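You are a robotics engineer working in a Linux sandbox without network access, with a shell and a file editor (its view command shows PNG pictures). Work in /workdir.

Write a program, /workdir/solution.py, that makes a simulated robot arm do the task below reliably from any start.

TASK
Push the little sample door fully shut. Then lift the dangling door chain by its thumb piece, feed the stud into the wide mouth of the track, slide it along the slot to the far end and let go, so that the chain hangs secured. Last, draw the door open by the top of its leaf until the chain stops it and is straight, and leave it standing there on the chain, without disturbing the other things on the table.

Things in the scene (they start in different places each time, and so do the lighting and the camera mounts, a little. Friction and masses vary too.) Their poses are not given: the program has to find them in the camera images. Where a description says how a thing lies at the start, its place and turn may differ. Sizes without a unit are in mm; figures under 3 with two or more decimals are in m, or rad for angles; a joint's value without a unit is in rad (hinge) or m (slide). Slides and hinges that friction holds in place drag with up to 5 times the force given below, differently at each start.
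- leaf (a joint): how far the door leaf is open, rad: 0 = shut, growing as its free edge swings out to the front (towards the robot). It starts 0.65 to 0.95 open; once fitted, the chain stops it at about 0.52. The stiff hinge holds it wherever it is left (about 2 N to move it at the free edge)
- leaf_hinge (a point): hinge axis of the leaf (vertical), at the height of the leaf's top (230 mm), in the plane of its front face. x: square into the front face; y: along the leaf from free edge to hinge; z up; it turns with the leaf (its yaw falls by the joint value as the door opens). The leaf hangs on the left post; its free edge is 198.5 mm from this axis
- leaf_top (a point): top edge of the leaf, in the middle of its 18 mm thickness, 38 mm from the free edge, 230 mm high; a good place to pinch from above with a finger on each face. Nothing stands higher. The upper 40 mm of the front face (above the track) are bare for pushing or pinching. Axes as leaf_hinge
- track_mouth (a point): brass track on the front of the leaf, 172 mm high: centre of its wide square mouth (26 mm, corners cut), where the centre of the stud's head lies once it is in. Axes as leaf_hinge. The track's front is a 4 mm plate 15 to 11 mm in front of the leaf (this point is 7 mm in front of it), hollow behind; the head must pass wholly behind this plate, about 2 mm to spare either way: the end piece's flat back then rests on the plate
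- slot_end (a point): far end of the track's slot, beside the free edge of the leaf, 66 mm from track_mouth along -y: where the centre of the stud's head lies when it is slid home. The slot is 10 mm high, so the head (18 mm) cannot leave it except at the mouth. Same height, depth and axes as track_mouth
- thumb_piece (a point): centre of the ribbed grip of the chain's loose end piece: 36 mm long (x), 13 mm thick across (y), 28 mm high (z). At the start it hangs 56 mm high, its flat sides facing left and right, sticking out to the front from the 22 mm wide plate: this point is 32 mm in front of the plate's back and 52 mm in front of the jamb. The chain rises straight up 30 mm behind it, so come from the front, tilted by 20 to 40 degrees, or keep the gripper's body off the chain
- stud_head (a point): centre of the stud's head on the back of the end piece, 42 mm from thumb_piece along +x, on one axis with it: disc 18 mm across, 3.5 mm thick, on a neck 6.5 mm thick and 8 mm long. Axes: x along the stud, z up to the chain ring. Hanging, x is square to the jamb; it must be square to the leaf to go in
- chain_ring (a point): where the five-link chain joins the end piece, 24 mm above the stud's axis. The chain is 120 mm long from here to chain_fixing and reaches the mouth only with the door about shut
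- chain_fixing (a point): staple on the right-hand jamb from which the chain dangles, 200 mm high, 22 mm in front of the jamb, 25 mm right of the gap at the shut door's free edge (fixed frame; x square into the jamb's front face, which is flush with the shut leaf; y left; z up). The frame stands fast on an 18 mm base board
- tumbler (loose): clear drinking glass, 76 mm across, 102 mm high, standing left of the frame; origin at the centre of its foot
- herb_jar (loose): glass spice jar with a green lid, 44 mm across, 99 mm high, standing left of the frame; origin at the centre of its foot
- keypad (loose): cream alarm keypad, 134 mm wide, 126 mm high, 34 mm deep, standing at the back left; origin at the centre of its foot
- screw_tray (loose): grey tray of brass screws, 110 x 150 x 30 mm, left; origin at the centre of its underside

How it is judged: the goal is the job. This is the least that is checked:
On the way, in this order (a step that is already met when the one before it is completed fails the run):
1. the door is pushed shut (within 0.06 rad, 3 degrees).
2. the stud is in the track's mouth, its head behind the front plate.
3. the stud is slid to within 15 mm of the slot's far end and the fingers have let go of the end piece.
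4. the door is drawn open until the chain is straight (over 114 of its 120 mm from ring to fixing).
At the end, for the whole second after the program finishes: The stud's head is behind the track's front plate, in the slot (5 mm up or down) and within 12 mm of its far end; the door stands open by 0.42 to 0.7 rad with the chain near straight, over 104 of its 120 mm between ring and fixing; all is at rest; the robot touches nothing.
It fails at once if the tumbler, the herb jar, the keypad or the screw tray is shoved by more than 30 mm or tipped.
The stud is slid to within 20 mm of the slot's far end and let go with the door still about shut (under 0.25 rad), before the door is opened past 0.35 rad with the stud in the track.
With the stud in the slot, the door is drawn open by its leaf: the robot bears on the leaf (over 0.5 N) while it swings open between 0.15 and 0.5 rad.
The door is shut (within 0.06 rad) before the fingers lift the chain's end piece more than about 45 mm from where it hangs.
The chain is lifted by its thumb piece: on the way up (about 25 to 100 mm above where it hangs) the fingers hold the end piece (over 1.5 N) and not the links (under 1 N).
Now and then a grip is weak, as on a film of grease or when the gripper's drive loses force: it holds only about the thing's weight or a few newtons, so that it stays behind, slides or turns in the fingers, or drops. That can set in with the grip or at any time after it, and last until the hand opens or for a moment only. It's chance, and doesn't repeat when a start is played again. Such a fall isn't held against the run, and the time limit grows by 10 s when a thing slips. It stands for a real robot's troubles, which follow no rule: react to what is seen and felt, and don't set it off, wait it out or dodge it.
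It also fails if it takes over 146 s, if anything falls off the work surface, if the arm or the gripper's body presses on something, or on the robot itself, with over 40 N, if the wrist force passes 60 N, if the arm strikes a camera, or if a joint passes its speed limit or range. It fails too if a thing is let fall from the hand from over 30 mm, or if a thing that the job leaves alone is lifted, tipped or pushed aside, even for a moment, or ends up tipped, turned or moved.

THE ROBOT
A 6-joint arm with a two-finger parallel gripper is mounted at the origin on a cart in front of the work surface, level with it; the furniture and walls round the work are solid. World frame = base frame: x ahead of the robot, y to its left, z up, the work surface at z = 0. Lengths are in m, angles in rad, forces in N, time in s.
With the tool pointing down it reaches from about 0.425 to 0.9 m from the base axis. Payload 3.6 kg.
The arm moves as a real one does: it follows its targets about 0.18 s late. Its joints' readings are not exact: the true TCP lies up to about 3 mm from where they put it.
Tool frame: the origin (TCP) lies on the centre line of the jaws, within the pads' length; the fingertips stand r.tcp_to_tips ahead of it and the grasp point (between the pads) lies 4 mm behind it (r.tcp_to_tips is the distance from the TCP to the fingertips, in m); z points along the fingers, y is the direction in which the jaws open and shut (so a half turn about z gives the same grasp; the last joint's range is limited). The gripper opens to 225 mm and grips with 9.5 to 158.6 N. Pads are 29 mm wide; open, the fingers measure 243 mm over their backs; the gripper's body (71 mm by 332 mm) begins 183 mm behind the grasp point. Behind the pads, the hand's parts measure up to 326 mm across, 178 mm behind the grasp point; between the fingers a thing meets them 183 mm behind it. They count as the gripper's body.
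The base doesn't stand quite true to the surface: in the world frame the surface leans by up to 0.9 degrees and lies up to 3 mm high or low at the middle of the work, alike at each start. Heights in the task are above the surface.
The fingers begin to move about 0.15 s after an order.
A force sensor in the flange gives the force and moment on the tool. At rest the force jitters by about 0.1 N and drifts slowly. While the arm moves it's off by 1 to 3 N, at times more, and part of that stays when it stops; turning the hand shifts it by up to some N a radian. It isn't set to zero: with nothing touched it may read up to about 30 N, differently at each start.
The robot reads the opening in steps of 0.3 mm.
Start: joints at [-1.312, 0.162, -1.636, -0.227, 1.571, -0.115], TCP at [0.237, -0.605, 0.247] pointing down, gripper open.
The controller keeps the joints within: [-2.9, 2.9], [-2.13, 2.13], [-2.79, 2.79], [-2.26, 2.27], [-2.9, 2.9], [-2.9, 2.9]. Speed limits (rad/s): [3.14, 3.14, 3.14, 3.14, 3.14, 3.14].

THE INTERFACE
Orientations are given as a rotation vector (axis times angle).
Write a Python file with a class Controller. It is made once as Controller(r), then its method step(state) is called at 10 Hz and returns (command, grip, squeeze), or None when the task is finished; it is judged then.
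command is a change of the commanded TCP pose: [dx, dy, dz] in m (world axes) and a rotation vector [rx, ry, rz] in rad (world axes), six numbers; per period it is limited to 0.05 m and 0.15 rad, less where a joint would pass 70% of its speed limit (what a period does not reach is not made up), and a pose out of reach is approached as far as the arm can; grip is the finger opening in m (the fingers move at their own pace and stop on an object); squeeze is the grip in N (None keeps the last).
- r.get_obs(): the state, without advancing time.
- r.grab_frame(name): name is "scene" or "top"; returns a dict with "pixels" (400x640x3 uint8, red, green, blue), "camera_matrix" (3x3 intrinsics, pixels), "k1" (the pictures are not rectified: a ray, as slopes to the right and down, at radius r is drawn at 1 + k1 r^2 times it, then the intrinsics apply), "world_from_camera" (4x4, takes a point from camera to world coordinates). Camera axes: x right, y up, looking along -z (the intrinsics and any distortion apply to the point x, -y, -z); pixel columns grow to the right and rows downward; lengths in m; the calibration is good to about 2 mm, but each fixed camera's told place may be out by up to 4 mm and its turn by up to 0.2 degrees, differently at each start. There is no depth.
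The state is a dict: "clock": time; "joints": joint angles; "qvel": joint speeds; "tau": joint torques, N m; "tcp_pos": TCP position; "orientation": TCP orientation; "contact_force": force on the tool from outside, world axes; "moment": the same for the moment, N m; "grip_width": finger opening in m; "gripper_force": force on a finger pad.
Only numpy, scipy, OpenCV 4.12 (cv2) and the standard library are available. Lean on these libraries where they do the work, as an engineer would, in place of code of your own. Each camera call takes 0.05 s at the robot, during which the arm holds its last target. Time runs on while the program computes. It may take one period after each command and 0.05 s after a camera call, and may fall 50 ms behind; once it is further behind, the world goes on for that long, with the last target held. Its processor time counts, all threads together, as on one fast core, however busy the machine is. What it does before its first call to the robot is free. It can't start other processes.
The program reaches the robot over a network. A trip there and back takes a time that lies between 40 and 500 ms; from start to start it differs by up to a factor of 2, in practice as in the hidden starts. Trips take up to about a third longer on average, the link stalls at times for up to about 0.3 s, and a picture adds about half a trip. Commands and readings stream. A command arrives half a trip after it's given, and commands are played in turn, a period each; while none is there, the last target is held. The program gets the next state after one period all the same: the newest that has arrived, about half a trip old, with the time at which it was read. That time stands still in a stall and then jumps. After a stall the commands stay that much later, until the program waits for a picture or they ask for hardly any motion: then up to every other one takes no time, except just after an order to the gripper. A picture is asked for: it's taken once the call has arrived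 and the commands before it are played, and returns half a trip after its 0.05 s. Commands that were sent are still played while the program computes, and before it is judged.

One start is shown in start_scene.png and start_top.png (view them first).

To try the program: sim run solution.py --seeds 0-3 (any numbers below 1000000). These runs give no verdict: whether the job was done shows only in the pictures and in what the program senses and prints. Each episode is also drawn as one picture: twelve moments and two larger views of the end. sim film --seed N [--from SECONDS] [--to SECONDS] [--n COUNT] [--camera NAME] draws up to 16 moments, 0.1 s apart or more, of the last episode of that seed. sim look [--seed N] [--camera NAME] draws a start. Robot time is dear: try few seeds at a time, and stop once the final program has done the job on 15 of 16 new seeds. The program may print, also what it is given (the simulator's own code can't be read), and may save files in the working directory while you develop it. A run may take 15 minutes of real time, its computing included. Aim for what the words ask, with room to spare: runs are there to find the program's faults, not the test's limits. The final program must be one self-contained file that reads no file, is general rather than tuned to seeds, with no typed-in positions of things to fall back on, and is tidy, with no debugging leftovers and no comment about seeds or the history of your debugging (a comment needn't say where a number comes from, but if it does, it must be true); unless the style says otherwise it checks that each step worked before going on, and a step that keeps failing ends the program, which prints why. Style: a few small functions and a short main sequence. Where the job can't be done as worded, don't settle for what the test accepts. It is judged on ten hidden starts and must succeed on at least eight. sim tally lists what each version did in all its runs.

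View /workdir/start_scene.png

View /workdir/start_top.png

```bash
cd /workdir; ls -la; sim --help; sim run --help; sim film --help; sim look --help; nproc; python3 -c "import numpy,scipy,cv2;print(numpy.__version__,scipy.__version__,cv2.__version__)"
```

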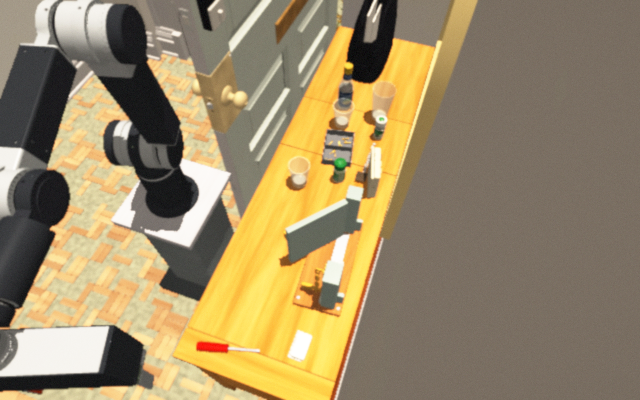

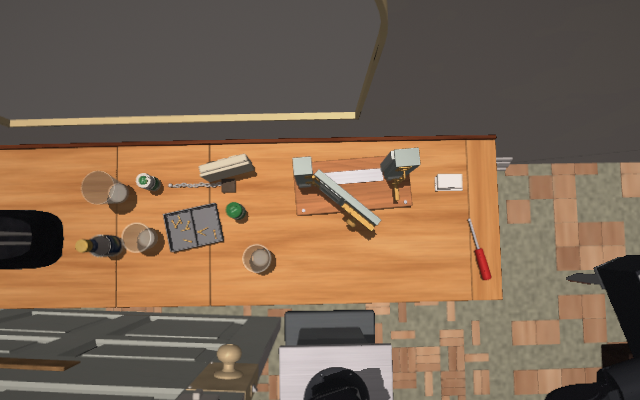

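```text
total 660
drwxr-xr-x  3 agent agent   4096 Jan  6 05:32 .
drwxr-xr-x 23 root  root    4096 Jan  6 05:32 ..
drwxr-xr-x  2 agent agent   4096 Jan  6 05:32 pics
-rw-r--r--  1 agent agent 404707 Jan  1  1970 start_scene.png
-rw-r--r--  1 agent agent 255830 Jan  1  1970 start_top.png
usage: sim [-h] {run,look,film,tally} ...

positional arguments:
  {run,look,film,tally}

options:
  -h, --help            show this help message and exit
usage: sim run [-h] [--seeds SEEDS] [--film] program

positional arguments:
  program

options:
  -h, --help     show this help message and exit
  --seeds SEEDS
  --film
usage: sim film [-h] [--seed SEED] [--from START] [--to STOP] [--n N]
                [--camera CAMERA]

options:
  -h, --help       show this help message and exit
  --seed SEED
  --from START
  --to STOP
  --n N
  --camera CAMERA
usage: sim look [-h] [--seed SEED] [--camera CAMERA]

options:
  -h, --help       show this help message and exit
  --seed SEED
  --camera CAMERA
4
2.3.5 1.16.1 4.12.0
```

```bash
cd /workdir; mkdir -p d; cat > grab.py <<'E'
import numpy as np, pickle, time,os
class Controller:
    def __init__(s,r):
        s.r=r
        o=r.get_obs(); print(o, r.tcp_to_tips, [a for a in dir(r) if not a.startswith('_')])
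        F={n:[r.grab_frame(n) for i in range(3)] for n in ('scene','top')}
        for n in F: print({k:v for k,v in F[n][0].items() if k!='pixels'})
        k=len([f for f in os.listdir('/workdir/d') if f.startswith('s_')])
        pickle.dump(F,open('/workdir/d/s_%d.pkl'%k,'wb'))
        print(k,r.get_obs()['clock'])
    def step(s,st): return None
E
time sim run grab.py --seeds 0-1; ls d pics
python3 -c "
import cv2
a=cv2.imread('start_scene.png')[170:330,260:400];b=cv2.imread('start_top.png')[120:260,280:440]
cv2.imwrite('a.png',cv2.resize(a,None,fx=6,fy=6,interpolation=cv2.INTER_CUBIC));cv2.imwrite('b.png',cv2.resize(b,None,fx=6,fy=6,interpolation=cv2.INTER_CUBIC))"
```

View /workdir/a.png

View /workdir/b.png

```text
seed 0: ran (6.22 s)
  peaks (forces smoothed over 0.04 s; joint_speed as a share of its limit): {'wrist_N': 0.28, 'joint_speed': 0.0}
  printed:
    {'clock': 0.0, 'joints': array([-1.3123185 ,  0.16182916, -1.63625168, -0.22641634,  1.5708018 ,
           -0.11535614]), 'qvel': array([ 0.00079481, -0.00053439, -0.00105491, -0.0006917 , -0.0015274 ,
           -0.00011415]), 'tau': array([-3.00602818e-01, -5.06088345e+01,  4.59816631e+01, -1.11016182e+01,
           -1.75231002e-02,  2.61677322e-03]), 'tcp_pos': array([ 0.23728686, -0.604877  ,  0.24606443]), 'orientation': array([-2.59508633e+00,  1.76961384e+00,  1.02494728e-03]), 'contact_force': array([  6.84553913,  13.23291419, -22.16996511]), 'moment': array([ 0.4352282 , -0.02078297,  0.12352703]), 'gripper_force': 0.0, 'grip_width': 0.224924} 0.008 ['Unreachable', 'get_obs', 'grab_frame', 'tcp_to_tips']
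    {'camera_matrix': array([[404.391951  ,   0.        , 316.15414031],
           [  0.        , 404.391951  , 206.57233385],
           [  0.        ,   0.        ,   1.        ]]), 'k1': 0.022671028646425128, 'world_from_camera': array([[ 0.95233521, -0.25436542,  0.16839207,  0.70553634],
           [ 0.30488229,  0.81214142, -0.49746669, -0.57561154],
           [-0.01021985,  0.5250948 ,  0.85098238,  1.19785999],
           [ 0.        ,  0.        ,  0.        ,  1.        ]])}
    {'camera_matrix': array([[511.81379565,   0.        , 316.71305792],
           [  0.        , 511.81379565, 205.36582389],
           [  0.        ,   0.        ,   1.        ]]), 'k1': -0.04724908097904598, 'world_from_camera': array([[ 0.00410768,  0.99685857, -0.07909565,  0.42333017],
           [-0.99997558,  0.00364749, -0.00596167,  0.05412314],
           [-0.00565444,  0.0791182 ,  0.9968492 ,  1.46331208],
           [ 0.        ,  0.        ,  0.        ,  1.        ]])}
    1 4.6
seed 1: ran (5.34 s)
  peaks (forces smoothed over 0.04 s; joint_speed as a share of its limit): {'wrist_N': 0.28, 'joint_speed': 0.0}
  printed:
    {'clock': 0.0, 'joints': array([-1.31229232,  0.16185315, -1.63628818, -0.2264424 ,  1.5708092 ,
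           -0.1152869 ]), 'qvel': array([-3.73628162e-04,  2.89279202e-04, -8.05700506e-04, -5.87955405e-05,
            1.72400560e-03,  1.36015228e-03]), 'tau': array([-2.99247567e-01, -5.06170297e+01,  4.59847563e+01, -1.11006901e+01,
           -1.06170417e-02,  5.93676803e-03]), 'tcp_pos': array([ 0.23730346, -0.6048627 ,  0.24603417]), 'orientation': array([-2.59502499e+00,  1.76965388e+00,  1.05826207e-03]), 'contact_force': array([  1.99153836, -12.56128746,  -5.71536738]), 'moment': array([0.04597874, 0.00662396, 0.02330822]), 'gripper_force': 0.0, 'grip_width': 0.224924} 0.008 ['Unreachable', 'get_obs', 'grab_frame', 'tcp_to_tips']
    {'camera_matrix': array([[404.391951  ,   0.        , 316.15414031],
           [  0.        , 404.391951  , 206.57233385],
           [  0.        ,   0.        ,   1.        ]]), 'k1': 0.022671028646425128, 'world_from_camera': array([[ 0.95718982, -0.24991385,  0.14605038,  0.72082927],
           [ 0.28940922,  0.81672839, -0.49919639, -0.55784564],
           [ 0.0054726 ,  0.52009403,  0.85409148,  1.20261917],
           [ 0.        ,  0.        ,  0.        ,  1.        ]])}
    {'camera_matrix': array([[511.81379565,   0.        , 316.71305792],
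           [  0.        , 511.81379565, 205.36582389],
           [  0.        ,   0.        ,   1.        ]]), 'k1': -0.04724908097904598, 'world_from_camera': array([[-1.93790505e-02,  9.98333581e-01, -5.43554449e-02,
             4.25588081e-01],
           [-9.99812014e-01, -1.93843299e-02,  4.30133593e-04,
             4.26994052e-02],
           [-6.24227063e-04,  5.43535624e-02,  9.98521557e-01,
             1.46033752e+00],
           [ 0.00000000e+00,  0.00000000e+00,  0.00000000e+00,
             1.00000000e+00]])}
    0 3.8417
2 run
d:
s_0.pkl
s_1.pkl

pics:

real	0m8.277s
user	0m0.028s
sys	0m0.000s
```

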